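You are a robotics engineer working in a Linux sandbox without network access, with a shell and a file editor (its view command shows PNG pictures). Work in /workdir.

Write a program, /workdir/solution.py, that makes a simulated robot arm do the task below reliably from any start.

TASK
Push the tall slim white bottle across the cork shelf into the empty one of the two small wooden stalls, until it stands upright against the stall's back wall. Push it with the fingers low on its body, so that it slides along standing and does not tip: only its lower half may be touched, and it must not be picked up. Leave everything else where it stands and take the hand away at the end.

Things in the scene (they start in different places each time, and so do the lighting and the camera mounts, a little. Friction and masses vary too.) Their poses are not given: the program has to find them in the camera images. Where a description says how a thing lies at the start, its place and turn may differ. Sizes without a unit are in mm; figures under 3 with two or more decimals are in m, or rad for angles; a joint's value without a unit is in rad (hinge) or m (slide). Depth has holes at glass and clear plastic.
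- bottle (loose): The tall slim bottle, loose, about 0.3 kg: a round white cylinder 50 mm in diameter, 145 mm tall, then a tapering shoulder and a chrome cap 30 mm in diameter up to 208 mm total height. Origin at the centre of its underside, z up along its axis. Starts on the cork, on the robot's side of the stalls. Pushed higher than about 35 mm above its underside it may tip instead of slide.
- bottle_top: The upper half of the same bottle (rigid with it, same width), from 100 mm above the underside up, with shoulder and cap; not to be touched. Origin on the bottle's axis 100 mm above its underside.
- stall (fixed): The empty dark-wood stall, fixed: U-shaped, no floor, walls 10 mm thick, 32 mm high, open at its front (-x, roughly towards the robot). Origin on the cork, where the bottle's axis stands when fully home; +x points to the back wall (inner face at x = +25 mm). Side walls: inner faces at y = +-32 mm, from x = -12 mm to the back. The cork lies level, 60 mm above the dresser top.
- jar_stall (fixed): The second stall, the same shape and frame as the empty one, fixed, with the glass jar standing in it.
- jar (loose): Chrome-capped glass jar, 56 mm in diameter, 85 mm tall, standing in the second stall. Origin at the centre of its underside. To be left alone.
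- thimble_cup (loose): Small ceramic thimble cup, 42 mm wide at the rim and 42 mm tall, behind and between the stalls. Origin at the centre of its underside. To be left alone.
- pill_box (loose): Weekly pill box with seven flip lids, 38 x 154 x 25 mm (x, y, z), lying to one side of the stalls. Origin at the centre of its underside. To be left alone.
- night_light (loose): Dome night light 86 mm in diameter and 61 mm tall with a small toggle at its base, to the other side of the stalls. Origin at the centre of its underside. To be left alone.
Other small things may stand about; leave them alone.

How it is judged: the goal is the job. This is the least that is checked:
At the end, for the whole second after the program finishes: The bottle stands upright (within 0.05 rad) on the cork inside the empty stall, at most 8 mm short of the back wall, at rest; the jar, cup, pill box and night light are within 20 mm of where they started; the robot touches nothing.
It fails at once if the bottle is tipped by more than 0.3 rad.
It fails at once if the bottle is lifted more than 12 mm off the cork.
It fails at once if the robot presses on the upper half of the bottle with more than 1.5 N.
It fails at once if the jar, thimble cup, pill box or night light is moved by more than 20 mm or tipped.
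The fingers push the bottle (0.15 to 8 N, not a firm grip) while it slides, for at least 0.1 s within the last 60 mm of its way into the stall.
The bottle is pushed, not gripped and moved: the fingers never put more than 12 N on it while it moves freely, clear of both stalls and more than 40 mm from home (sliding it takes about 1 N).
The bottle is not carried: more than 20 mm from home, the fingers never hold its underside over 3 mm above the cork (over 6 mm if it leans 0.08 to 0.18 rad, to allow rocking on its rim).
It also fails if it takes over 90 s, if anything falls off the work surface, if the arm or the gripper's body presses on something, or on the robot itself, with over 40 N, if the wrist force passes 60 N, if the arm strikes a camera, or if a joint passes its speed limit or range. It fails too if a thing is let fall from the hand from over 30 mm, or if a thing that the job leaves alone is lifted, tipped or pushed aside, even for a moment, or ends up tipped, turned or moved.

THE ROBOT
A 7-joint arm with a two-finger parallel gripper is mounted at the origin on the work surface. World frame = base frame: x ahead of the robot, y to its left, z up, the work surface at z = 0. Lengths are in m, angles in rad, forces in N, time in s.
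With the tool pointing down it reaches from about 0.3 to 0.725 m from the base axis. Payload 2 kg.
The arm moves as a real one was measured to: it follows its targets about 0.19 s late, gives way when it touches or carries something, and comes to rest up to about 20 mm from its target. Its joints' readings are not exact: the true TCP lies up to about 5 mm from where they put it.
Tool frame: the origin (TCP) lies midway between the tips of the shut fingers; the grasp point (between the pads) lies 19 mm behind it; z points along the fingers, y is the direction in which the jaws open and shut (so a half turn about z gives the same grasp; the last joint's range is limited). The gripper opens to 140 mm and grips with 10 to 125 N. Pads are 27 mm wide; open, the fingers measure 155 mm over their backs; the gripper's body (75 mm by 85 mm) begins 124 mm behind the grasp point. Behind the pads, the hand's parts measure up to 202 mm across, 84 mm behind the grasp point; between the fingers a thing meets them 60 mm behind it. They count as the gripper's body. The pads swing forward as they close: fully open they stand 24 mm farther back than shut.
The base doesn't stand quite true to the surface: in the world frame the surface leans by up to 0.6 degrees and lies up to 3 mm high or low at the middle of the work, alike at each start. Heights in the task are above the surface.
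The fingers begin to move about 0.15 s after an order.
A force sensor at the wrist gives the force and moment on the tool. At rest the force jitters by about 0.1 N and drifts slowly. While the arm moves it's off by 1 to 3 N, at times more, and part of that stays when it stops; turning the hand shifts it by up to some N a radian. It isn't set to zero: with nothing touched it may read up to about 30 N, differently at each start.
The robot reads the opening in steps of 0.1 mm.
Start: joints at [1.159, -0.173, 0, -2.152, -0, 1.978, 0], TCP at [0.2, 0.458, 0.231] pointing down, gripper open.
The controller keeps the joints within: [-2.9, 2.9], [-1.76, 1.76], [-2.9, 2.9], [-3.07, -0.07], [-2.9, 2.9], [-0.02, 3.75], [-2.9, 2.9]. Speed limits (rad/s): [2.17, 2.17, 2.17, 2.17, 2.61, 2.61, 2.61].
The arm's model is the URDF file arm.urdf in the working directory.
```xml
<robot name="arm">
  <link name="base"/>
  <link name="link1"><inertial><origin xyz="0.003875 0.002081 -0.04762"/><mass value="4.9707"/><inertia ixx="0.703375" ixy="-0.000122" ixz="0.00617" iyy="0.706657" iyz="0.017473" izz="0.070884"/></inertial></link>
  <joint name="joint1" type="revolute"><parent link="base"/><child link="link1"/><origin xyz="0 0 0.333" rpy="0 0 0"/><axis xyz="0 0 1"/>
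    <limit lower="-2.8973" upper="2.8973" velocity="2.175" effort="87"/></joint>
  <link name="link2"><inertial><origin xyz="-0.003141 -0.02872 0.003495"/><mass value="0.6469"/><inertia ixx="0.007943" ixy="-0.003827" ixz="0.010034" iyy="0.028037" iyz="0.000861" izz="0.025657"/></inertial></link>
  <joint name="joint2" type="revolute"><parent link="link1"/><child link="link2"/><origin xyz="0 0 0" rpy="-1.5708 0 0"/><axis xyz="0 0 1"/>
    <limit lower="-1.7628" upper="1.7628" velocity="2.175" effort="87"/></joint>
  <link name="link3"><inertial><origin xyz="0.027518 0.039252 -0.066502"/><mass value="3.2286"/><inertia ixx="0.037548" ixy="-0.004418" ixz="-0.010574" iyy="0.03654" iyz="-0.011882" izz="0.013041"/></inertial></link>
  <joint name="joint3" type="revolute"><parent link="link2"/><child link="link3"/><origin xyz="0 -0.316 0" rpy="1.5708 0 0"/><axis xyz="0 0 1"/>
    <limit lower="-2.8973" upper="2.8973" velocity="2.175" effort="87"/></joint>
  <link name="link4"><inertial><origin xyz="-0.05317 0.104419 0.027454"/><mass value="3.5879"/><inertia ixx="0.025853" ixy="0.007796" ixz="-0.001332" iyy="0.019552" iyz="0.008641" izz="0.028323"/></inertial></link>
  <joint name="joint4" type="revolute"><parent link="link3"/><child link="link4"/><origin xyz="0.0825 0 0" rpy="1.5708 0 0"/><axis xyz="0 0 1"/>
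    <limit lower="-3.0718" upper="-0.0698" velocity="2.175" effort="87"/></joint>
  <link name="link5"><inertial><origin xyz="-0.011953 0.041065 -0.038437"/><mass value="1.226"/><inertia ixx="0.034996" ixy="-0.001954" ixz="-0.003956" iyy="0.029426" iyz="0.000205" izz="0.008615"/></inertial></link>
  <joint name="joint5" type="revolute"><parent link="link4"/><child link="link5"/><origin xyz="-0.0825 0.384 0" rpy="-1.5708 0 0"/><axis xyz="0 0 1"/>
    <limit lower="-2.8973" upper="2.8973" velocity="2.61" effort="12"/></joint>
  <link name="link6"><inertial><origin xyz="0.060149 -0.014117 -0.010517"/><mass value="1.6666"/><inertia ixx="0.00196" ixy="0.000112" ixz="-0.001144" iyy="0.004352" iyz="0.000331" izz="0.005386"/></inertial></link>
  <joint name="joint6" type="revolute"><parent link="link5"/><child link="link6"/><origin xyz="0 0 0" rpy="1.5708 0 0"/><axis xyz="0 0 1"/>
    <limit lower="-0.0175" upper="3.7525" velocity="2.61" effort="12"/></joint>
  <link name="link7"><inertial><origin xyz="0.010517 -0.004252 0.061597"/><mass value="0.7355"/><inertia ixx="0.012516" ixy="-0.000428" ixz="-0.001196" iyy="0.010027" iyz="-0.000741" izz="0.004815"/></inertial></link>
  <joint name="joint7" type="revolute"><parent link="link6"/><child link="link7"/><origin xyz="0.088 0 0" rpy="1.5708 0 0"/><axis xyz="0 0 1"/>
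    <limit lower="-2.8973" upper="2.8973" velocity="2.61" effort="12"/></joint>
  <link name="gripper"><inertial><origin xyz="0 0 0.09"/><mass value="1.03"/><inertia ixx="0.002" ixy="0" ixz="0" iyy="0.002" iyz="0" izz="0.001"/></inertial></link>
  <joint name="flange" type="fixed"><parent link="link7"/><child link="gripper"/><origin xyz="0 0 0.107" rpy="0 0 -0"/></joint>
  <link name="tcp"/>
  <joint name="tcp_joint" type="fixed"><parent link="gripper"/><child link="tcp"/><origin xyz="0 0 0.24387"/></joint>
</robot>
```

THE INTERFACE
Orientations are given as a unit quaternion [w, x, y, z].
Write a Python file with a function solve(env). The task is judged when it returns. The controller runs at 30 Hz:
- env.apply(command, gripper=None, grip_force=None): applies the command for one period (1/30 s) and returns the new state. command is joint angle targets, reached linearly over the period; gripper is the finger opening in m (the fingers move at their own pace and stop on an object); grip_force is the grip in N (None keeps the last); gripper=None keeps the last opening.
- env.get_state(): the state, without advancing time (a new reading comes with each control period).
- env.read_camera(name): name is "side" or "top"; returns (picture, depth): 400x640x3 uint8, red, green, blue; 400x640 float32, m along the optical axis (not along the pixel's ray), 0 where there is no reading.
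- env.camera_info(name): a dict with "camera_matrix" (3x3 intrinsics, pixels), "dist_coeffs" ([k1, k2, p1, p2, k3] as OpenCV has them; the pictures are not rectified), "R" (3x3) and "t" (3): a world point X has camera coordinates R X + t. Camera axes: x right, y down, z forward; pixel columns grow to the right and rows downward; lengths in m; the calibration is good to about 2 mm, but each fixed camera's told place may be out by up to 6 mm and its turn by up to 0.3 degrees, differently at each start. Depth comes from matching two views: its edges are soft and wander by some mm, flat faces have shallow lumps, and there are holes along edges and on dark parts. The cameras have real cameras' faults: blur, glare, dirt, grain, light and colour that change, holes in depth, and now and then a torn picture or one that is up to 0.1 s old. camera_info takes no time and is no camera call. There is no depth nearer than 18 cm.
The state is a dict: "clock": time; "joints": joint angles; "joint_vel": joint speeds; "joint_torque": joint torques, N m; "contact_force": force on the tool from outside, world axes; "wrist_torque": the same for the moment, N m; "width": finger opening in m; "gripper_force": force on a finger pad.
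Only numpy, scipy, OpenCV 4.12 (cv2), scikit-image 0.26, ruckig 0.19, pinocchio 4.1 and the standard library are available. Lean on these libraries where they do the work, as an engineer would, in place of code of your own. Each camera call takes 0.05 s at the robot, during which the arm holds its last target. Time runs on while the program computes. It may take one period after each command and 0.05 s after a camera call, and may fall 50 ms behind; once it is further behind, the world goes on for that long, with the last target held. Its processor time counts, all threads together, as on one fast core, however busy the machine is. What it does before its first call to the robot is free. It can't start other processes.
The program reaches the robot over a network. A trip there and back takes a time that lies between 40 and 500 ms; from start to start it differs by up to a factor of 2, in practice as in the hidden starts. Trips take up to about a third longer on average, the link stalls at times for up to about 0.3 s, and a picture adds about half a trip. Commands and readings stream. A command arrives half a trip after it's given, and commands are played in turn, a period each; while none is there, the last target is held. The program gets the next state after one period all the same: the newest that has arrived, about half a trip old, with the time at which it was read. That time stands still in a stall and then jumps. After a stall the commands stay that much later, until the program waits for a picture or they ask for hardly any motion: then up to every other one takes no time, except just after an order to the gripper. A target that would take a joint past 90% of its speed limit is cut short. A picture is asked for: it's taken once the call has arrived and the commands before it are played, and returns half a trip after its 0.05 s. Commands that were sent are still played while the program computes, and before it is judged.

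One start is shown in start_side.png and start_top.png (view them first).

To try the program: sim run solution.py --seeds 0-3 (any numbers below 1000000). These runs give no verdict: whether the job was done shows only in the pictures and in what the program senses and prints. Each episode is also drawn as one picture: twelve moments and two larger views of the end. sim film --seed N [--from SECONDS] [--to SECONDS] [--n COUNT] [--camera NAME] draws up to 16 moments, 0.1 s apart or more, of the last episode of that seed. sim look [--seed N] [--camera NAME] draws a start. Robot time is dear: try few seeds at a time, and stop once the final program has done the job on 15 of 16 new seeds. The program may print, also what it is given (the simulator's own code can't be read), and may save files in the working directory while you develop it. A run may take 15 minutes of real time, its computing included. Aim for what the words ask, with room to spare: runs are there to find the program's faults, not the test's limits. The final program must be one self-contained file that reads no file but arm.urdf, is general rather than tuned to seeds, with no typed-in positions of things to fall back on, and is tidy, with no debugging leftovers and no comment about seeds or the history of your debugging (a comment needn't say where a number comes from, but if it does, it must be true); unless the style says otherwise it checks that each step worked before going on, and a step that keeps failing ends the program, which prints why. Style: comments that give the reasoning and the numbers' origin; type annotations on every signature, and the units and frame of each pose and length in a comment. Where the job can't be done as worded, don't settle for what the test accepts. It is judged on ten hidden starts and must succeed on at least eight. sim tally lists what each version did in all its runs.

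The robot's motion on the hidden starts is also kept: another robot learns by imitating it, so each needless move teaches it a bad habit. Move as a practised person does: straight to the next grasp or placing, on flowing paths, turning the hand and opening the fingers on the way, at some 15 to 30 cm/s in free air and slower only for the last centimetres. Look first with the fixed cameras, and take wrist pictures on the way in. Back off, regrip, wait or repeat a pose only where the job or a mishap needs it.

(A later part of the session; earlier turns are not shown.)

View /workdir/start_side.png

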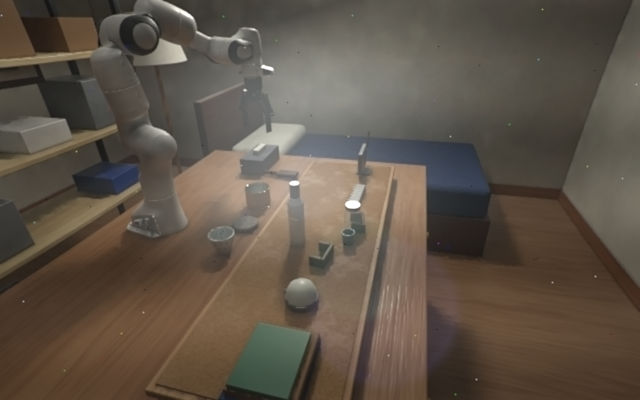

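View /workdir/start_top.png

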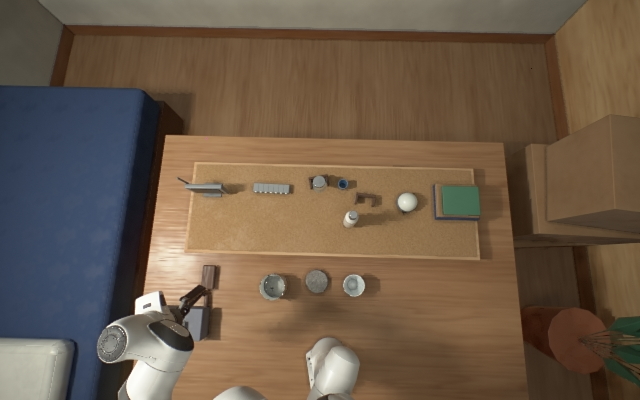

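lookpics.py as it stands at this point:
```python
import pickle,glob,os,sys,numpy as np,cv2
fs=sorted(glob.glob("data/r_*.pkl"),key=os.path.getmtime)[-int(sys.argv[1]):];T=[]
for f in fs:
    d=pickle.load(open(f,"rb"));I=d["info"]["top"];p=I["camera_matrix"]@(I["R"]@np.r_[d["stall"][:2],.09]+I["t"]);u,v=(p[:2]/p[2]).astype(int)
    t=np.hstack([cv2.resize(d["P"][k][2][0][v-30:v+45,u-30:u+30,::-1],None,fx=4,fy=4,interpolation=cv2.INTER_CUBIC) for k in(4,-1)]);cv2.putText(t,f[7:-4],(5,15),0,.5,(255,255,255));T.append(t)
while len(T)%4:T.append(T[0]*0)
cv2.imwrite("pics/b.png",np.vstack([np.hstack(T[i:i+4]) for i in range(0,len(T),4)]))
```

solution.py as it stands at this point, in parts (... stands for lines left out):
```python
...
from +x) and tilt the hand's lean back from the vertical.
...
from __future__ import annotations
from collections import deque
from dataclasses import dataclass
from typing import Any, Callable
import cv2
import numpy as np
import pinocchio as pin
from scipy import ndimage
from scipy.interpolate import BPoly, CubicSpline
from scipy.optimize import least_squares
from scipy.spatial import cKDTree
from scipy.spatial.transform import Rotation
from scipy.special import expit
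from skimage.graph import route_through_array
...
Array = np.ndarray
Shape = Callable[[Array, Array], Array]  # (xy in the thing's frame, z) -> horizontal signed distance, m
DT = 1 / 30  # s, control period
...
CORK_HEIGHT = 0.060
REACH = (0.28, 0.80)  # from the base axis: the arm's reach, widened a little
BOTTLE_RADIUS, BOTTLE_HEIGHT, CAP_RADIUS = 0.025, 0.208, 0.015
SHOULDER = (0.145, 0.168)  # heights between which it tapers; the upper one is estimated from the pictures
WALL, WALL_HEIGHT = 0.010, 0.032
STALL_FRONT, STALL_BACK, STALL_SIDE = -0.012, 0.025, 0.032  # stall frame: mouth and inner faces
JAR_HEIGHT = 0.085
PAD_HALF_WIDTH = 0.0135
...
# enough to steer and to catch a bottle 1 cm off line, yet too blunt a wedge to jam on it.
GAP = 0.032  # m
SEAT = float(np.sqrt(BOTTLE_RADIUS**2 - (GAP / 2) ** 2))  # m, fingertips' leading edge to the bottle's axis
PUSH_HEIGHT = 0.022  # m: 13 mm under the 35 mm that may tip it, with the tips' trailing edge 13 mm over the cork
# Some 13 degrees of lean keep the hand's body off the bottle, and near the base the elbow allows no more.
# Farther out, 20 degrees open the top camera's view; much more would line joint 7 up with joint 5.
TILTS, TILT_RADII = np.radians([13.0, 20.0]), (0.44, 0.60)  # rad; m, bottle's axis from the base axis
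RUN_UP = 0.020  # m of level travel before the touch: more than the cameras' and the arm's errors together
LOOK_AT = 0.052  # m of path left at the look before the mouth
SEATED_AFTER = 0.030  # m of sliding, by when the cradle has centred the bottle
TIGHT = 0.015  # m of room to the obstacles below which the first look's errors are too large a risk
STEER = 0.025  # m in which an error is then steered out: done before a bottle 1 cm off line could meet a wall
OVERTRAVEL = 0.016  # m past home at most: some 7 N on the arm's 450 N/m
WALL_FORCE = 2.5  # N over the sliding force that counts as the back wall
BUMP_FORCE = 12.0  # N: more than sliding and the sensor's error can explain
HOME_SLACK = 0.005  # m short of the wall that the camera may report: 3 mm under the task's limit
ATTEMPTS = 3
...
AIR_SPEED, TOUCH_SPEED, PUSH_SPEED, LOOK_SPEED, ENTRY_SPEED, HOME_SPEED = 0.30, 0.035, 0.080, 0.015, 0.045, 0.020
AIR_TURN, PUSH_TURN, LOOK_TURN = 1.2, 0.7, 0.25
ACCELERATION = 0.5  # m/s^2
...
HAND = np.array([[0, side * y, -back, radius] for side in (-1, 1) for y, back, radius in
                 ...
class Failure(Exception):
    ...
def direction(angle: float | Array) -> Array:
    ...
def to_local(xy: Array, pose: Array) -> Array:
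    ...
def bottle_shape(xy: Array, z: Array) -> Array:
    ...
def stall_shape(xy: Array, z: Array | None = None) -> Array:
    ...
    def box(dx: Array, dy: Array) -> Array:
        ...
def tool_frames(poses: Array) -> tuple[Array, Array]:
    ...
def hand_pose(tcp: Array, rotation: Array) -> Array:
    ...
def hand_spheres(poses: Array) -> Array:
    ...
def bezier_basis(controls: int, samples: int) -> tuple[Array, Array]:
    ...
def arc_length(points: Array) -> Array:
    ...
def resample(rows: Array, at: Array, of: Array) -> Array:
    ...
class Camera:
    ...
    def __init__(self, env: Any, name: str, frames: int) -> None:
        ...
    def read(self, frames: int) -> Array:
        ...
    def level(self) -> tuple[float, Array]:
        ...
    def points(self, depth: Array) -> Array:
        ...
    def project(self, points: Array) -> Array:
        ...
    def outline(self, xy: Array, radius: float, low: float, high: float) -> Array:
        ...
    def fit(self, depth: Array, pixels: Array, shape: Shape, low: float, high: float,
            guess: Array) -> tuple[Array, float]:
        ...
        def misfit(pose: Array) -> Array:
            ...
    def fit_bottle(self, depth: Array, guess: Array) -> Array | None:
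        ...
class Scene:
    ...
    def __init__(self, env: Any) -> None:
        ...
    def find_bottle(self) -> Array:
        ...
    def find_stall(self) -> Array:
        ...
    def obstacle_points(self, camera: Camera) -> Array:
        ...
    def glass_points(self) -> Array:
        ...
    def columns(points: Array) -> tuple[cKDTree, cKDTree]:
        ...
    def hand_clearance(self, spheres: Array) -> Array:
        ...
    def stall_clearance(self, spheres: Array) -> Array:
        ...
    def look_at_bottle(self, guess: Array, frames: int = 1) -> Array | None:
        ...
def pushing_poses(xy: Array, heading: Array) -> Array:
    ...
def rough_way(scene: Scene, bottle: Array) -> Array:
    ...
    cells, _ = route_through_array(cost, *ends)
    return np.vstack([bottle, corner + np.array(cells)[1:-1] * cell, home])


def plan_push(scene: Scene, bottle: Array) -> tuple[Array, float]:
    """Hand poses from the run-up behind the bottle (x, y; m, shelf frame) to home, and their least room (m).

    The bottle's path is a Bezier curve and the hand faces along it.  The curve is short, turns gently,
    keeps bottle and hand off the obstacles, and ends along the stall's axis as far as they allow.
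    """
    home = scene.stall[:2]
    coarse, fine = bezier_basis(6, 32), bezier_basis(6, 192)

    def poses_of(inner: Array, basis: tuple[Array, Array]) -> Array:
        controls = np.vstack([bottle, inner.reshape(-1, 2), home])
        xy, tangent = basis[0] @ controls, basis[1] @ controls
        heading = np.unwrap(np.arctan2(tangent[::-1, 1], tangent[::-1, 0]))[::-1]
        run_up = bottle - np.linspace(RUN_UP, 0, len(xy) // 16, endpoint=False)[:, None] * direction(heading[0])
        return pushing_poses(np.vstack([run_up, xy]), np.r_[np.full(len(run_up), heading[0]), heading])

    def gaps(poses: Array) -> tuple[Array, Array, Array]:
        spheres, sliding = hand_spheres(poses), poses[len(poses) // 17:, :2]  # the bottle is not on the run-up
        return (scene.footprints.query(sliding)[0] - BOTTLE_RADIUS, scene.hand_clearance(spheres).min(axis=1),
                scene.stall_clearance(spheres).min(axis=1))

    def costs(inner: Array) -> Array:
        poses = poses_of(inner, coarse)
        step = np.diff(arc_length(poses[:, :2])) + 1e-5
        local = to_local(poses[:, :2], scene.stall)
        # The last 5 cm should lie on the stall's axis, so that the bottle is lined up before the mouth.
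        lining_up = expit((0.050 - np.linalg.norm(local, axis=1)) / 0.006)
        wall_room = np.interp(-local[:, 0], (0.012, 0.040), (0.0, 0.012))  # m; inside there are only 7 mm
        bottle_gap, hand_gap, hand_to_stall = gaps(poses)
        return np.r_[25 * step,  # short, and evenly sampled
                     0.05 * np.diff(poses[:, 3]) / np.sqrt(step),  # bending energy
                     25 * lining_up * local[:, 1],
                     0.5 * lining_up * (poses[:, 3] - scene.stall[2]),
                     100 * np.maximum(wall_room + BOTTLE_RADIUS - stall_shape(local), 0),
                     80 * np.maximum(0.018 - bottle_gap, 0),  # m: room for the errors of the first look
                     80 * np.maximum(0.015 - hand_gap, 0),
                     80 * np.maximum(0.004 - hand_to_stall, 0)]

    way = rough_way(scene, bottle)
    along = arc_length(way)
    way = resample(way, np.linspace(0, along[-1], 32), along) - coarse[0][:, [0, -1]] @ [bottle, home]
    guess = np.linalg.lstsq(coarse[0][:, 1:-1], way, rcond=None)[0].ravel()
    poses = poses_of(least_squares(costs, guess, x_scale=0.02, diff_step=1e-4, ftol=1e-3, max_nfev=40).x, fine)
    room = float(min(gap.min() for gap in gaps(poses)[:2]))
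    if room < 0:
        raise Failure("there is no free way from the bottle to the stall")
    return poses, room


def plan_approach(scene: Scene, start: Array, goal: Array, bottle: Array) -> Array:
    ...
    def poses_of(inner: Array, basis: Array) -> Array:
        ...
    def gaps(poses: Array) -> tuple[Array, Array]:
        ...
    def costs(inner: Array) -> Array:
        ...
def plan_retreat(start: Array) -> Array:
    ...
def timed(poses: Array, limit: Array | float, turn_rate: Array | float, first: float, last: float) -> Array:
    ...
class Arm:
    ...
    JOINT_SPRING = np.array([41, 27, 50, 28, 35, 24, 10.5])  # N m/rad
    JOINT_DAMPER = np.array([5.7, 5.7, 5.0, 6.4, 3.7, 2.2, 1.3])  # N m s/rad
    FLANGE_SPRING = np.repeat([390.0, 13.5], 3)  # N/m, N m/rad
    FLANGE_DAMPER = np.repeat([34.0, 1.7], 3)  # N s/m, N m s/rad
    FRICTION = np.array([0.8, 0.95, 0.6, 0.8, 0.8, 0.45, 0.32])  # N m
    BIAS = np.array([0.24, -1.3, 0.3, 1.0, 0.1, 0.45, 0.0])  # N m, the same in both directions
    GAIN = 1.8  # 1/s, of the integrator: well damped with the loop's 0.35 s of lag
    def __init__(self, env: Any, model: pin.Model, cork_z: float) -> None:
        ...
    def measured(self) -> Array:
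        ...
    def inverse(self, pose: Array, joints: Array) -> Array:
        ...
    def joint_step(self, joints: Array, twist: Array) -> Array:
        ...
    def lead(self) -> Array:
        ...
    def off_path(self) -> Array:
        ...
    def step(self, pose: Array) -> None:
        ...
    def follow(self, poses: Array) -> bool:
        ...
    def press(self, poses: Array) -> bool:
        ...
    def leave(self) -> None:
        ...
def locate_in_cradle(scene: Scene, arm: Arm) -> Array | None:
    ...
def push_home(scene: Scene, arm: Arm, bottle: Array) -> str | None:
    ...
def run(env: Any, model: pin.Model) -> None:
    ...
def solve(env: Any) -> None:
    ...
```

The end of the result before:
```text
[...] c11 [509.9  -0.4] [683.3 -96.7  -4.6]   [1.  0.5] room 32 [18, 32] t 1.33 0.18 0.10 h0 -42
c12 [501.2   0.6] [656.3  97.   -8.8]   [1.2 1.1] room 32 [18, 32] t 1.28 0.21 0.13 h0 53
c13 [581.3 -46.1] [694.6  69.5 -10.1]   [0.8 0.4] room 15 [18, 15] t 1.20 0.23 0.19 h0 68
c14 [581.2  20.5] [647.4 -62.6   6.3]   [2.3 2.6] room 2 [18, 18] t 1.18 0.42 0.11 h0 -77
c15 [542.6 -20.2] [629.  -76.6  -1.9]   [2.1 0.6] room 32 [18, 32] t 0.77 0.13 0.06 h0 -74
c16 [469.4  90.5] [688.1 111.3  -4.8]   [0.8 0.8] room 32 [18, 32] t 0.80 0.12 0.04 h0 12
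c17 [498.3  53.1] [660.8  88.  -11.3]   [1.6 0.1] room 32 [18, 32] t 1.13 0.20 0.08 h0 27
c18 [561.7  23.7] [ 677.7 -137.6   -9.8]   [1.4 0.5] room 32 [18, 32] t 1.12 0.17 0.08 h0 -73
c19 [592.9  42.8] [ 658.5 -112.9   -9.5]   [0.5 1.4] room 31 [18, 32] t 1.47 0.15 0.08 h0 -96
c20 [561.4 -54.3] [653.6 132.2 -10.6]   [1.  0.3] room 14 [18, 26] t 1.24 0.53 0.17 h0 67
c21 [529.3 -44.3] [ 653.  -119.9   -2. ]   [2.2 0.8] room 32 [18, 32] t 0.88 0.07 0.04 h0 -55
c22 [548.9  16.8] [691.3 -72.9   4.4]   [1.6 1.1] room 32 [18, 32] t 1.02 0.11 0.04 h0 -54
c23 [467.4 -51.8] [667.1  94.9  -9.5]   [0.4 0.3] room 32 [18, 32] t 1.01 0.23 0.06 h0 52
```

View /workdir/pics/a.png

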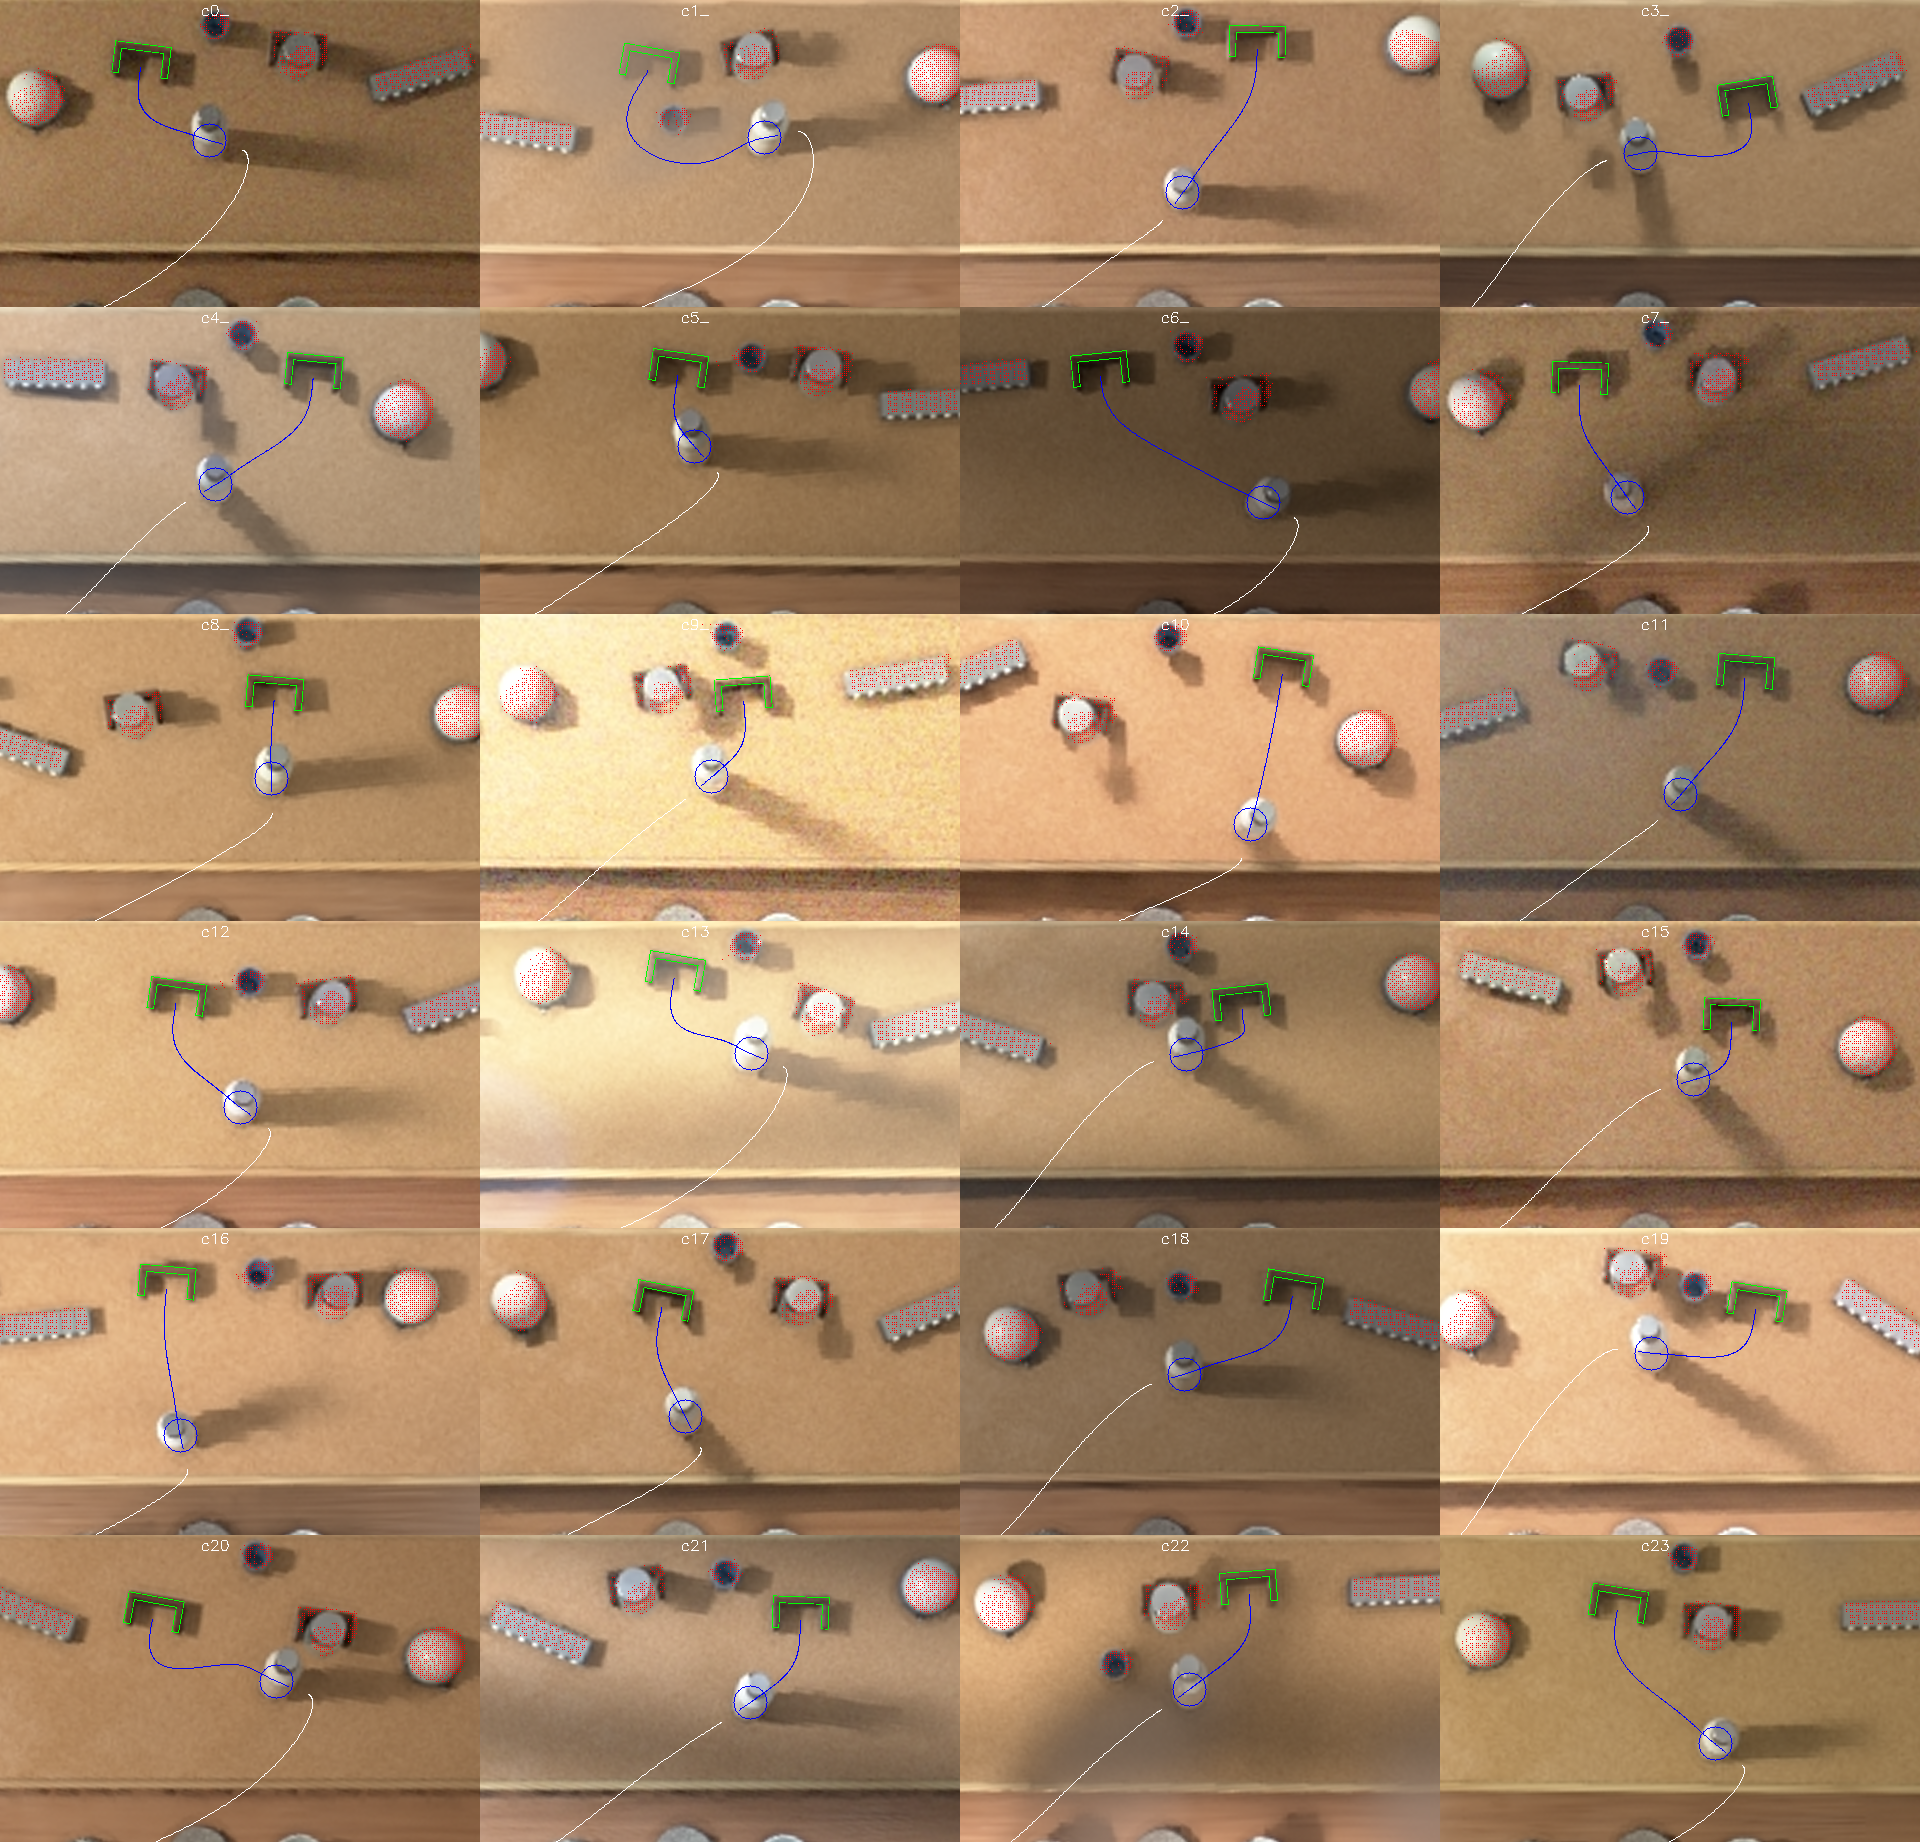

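```bash
cd /workdir; python3 - <<'E'
s=open("solution.py").read()
def R(a,b):
    global s
    assert a in s,a
    s=s.replace(a,b)
R("""    The bottle's path is a Bezier curve and the hand faces along it.  The curve is short, turns gently,
    keeps bottle and hand off the obstacles, and ends along the stall's axis as far as they allow.
""","""    The bottle's path is a Bezier curve.  It is short, turns gently, keeps bottle and hand off the obstacles,
    and ends along the stall's axis as far as they allow.  The hand faces along it, skewed only where its
    knuckles need the room.  The unknowns are the four inner control points and the skew at the first three.
""")
R("""        controls = np.vstack([bottle, inner.reshape(-1, 2), home])
""","""        controls = np.vstack([bottle, inner[:8].reshape(4, 2), home])
""")
R("""        return pushing_poses(np.vstack([run_up, xy]), np.r_""","""        heading = heading + basis[0][:, :3] @ (MAX_SKEW * np.tanh(inner[8:]))
        return pushing_poses(np.vstack([run_up, xy]), np.r_""")
R("""                     25 * lining_up * local[:, 1],
""","""                     0.4 * inner[8:],
                     25 * lining_up * local[:, 1],
""")
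R("""        step = np.diff(arc_length(poses[:, :2])) + 1e-5
""","""        moves = np.diff(poses[:, 0] + 1j * poses[:, 1])  # m, as complex numbers
        step = np.abs(moves) + 1e-5
""")
R("0.05 * np.diff(poses[:, 3]) / np.sqrt(step),","0.05 * np.angle(moves[1:] * moves[:-1].conj()) / np.sqrt(step[1:]),")
R("""    guess = np.linalg.lstsq(coarse[0][:, 1:-1], way, rcond=None)[0].ravel()
    poses = poses_of(least_squares(costs, guess, x_scale=0.02, diff_step=1e-4, ftol=1e-3, max_nfev=40).x, fine)
""","""    guess = np.r_[np.linalg.lstsq(coarse[0][:, 1:-1], way, rcond=None)[0].ravel(), np.zeros(3)]
    best = least_squares(costs, guess, x_scale=[0.02] * 8 + [0.5] * 3, ftol=1e-3, max_nfev=40)
    poses = poses_of(best.x, fine)
    scene.skew = np.degrees(MAX_SKEW * np.tanh(best.x[8:])).round()
""")
R("RUN_UP = 0.020","MAX_SKEW = 0.30  # rad between the hand's heading and the bottle's path: under half of the cradle's 40 degrees\nRUN_UP = 0.020")
open("solution.py","w").write(s)
o=open("off.py").read().replace('sc.aroom','sc.skew,sc.aroom')
open("off.py","w").write(o)
E
OMP_NUM_THREADS=1 OPENBLAS_NUM_THREADS=1 python3 off.py | sed 's/shift.*rep/ /'; cat solution.py tail.py > dev.py; sim run dev.py --seeds 0 | grep -v drawn;  sim run dev.py --seeds 10-15 | grep -v drawn; python3 lookpics.py 8
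```

View /workdir/pics/b.png

```text
c0_ [570.2  46.6] [679.6 149.9  -7.1]   [1.3 1.1] room 32 [-0. -0. -0.] [18, 32] t 0.98 0.11 0.09 h0 74
c1_ [574.  -65.6] [674.3 108.8 -10.2]   [0.9 1. ] room 8 [ 0. -0. -0.] [18, 32] t 1.07 0.33 0.07 h0 100
c2_ [491.6  26.3] [706.9 -85.   -1.3]   [1.4 0.9] room 32 [0. 0. 0.] [18, 32] t 1.26 0.13 0.05 h0 -39
c3_ [550.8  59.5] [ 625.2 -102.3    9.5]   [1.4 0.8] room 15 [1. 0. 0.] [18, 16] t 0.78 0.19 0.05 h0 -78
c4_ [514.3  37. ] [ 673.7 -109.    -5.6]   [1.3 0.8] room 32 [0. 0. 0.] [18, 32] t 0.71 0.17 0.09 h0 -60
c5_ [571.5  39.2] [677.7  64.2  -8.5]   [0.7 0.2] room 32 [-0. -0. -1.] [18, 32] t 1.03 0.17 0.05 h0 41
c6_ [487. -94.] [676.4 149.6   5.7]   [0.9 0.1] room 32 [-0. -0. -0.] [18, 32] t 1.02 0.21 0.13 h0 64
c7_ [494.5  79.4] [662.8 151.1  -1.7]   [1.6 1.9] room 32 [-0. -0. -0.] [18, 32] t 0.76 0.11 0.03 h0 37
c8_ [534.4 -46.3] [651.1 -50.4  -4.7]   [0.9 0.8] room 32 [-0. -0. -0.] [18, 32] t 0.97 0.20 0.08 h0 1
c9_ [536.5  13. ] [649.9 -34.9   4.3]   [0.8 1.6] room 32 [0. 0. 0.] [18, 32] t 0.81 0.09 0.03 h0 -50
c10 [464.4 -75.5] [ 690.3 -122.7   -9.1]   [0.7 0.7] room 32 [0. 0. 0.] [18, 32] t 0.86 0.14 0.04 h0 -15
c11 [509.9  -0.4] [683.3 -96.7  -4.6]   [1.  0.5] room 32 [0. 0. 0.] [18, 32] t 0.75 0.09 0.04 h0 -40
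c12 [501.2   0.6] [656.3  97.   -8.8]   [1.2 1.1] room 32 [-0. -0. -0.] [18, 32] t 0.75 0.12 0.06 h0 54
c13 [581.3 -46.1] [694.6  69.5 -10.1]   [0.8 0.4] room 15 [-0. -0. -0.] [18, 15] t 0.67 0.47 0.08 h0 68
c14 [581.2  20.5] [647.4 -62.6   6.3]   [2.3 2.6] room 13 [14. 12.  9.] [16, 19] t 0.88 0.28 0.04 h0 -72
c15 [542.6 -20.2] [629.  -76.6  -1.9]   [2.1 0.6] room 32 [0. 0. 1.] [18, 32] t 0.72 0.16 0.05 h0 -73
c16 [469.4  90.5] [688.1 111.3  -4.8]   [0.8 0.8] room 32 [-0. -0. -0.] [18, 32] t 0.81 0.09 0.03 h0 12
c17 [498.3  53.1] [660.8  88.  -11.3]   [1.6 0.1] room 32 [-0. -0. -0.] [18, 32] t 0.94 0.09 0.03 h0 27
c18 [561.7  23.7] [ 677.7 -137.6   -9.8]   [1.4 0.5] room 32 [0. 0. 0.] [18, 32] t 0.96 0.21 0.05 h0 -74
c19 [592.9  42.8] [ 658.5 -112.9   -9.5]   [0.5 1.4] room 31 [0. 0. 0.] [18, 32] t 1.24 0.34 0.09 h0 -96
c20 [561.4 -54.3] [653.6 132.2 -10.6]   [1.  0.3] room 15 [-5. -2. -1.] [17, 25] t 1.08 0.36 0.07 h0 67
c21 [529.3 -44.3] [ 653.  -119.9   -2. ]   [2.2 0.8] room 32 [0. 0. 0.] [18, 32] t 0.77 0.09 0.04 h0 -55
c22 [548.9  16.8] [691.3 -72.9   4.4]   [1.6 1.1] room 32 [0. 0. 0.] [18, 32] t 1.25 0.19 0.07 h0 -55
c23 [467.4 -51.8] [667.1  94.9  -9.5]   [0.4 0.3] room 32 [-0. -0. -0.] [18, 32] t 1.04 0.28 0.16 h0 54
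seed 0: stopped at 0.99 s: the program stopped with an error, or used up its computing time (0.99 s, 0.31 s of it while the program computed)
  peaks (forces smoothed over 0.04 s; joint_speed as a share of its limit): {'wrist_N': 0.03, 'joint_speed': 0.0}
  printed:
    Traceback (most recent call last):
      File "/workdir/dev.py", line 735, in solve
        print(tag,"stall",sc.stall.round(3),"cork %.4f t0 %.2f"%(sc.cork_z,L[0]["s"]["clock"]),"z %.1f..%.1f off %.1f"%(z.min(),z.max(),o.max()),"q4 %.2f"%min(l["s"]["joints"][3] for l in L))
                                                                           ~^^^
    IndexError: list index out of range
    Stopped: there is no free way from the bottle to the stall.
1 run
seed 10: ran (12.38 s, 0.5 s of it while the program computed)
  peaks (forces smoothed over 0.04 s; joint_speed as a share of its limit): {'wrist_N': 8.09, 'joint_speed': 0.65}
  printed:
    look top [-0.0045  0.0038] 0.027173621882128757
    pressed True [ 0.0002 -0.0003] room 0.0320
    Done: by the top camera the bottle stands 1.9 mm short of the back wall and -0.9 mm off the stall's axis.
    501_0 stall [ 0.656  0.097 -0.148] cork 0.0569 t0 1.20 z 22.0..23.0 off 3.5 q4 -2.92
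seed 11: ran (13.35 s, 0.37 s of it while the program computed)
  peaks (forces smoothed over 0.04 s; joint_speed as a share of its limit): {'wrist_N': 6.8, 'joint_speed': 0.61}
  printed:
    look top [-0.0036  0.0052] 0.010480646757392173
    look top [-0.0107  0.    ] 0.030050651000416036
    pressed True [-0.0004 -0.0006] room 0.0150
    Done: by the top camera the bottle stands -0.6 mm short of the back wall and 0.7 mm off the stall's axis.
    580_-43 stall [ 0.694  0.071 -0.19 ] cork 0.0606 t0 1.03 z 21.5..22.7 off 3.4 q4 -2.82
seed 12: ran (12.13 s, 0.23 s of it while the program computed)
  peaks (forces smoothed over 0.04 s; joint_speed as a share of its limit): {'wrist_N': 5.97, 'joint_speed': 0.34}
  printed:
    look top [-0.0072 -0.0002] 0.029639661795450224
    pressed True [ 0.0014 -0.0004] room 0.0320
    Done: by the top camera the bottle stands -1.9 mm short of the back wall and -0.9 mm off the stall's axis.
    465_-77 stall [ 0.692 -0.126 -0.169] cork 0.0574 t0 0.80 z 21.3..25.0 off 3.4 q4 -2.99
seed 13: ran (12.22 s, 0.37 s of it while the program computed)
  peaks (forces smoothed over 0.04 s; joint_speed as a share of its limit): {'wrist_N': 5.9, 'joint_speed': 0.55}
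  printed:
    look top [-0.0034  0.0006] 0.03082349334077376
    pressed True [ 0.0016 -0.0017] room 0.0320
    Done: by the top camera the bottle stands -0.8 mm short of the back wall and -0.1 mm off the stall's axis.
    510_-1 stall [ 0.684 -0.098 -0.079] cork 0.0601 t0 1.12 z 21.6..23.1 off 2.2 q4 -2.76
seed 14: stopped at 1.03 s: the program stopped with an error, or used up its computing time (1.03 s, 0.44 s of it while the program computed)
  peaks (forces smoothed over 0.04 s; joint_speed as a share of its limit): {'wrist_N': 0.03, 'joint_speed': 0.0}
  printed:
    Traceback (most recent call last):
      File "/workdir/dev.py", line 735, in solve
        print(tag,"stall",sc.stall.round(3),"cork %.4f t0 %.2f"%(sc.cork_z,L[0]["s"]["clock"]),"z %.1f..%.1f off %.1f"%(z.min(),z.max(),o.max()),"q4 %.2f"%min(l["s"]["joints"][3] for l in L))
                                                                           ~^^^
    IndexError: list index out of range
    Stopped: there is no free way from the bottle to the stall.
seed 15: ran (12.12 s, 0.46 s of it while the program computed)
  peaks (forces smoothed over 0.04 s; joint_speed as a share of its limit): {'wrist_N': 10.14, 'joint_speed': 0.68}
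  printed:
    look top [-0.0085  0.0021] 0.044003294709348835
    pressed True [-0.0013  0.0006] room 0.0320
    Done: by the top camera the bottle stands -0.2 mm short of the back wall and -0.3 mm off the stall's axis.
    498_50 stall [ 0.661  0.085 -0.211] cork 0.0591 t0 1.23 z 21.3..22.7 off 3.2 q4 -2.91
6 run
Traceback (most recent call last):
  File "/workdir/lookpics.py", line 5, in <module>
    t=np.hstack([cv2.resize(d["P"][k][2][0][v-30:v+45,u-30:u+30,::-1],None,fx=4,fy=4,interpolation=cv2.INTER_CUBIC) for k in(4,-1)]);cv2.putText(t,f[7:-4],(5,15),0,.5,(255,255,255));T.append(t)
                            ~~~~~~^^^
IndexError: list index out of range
```

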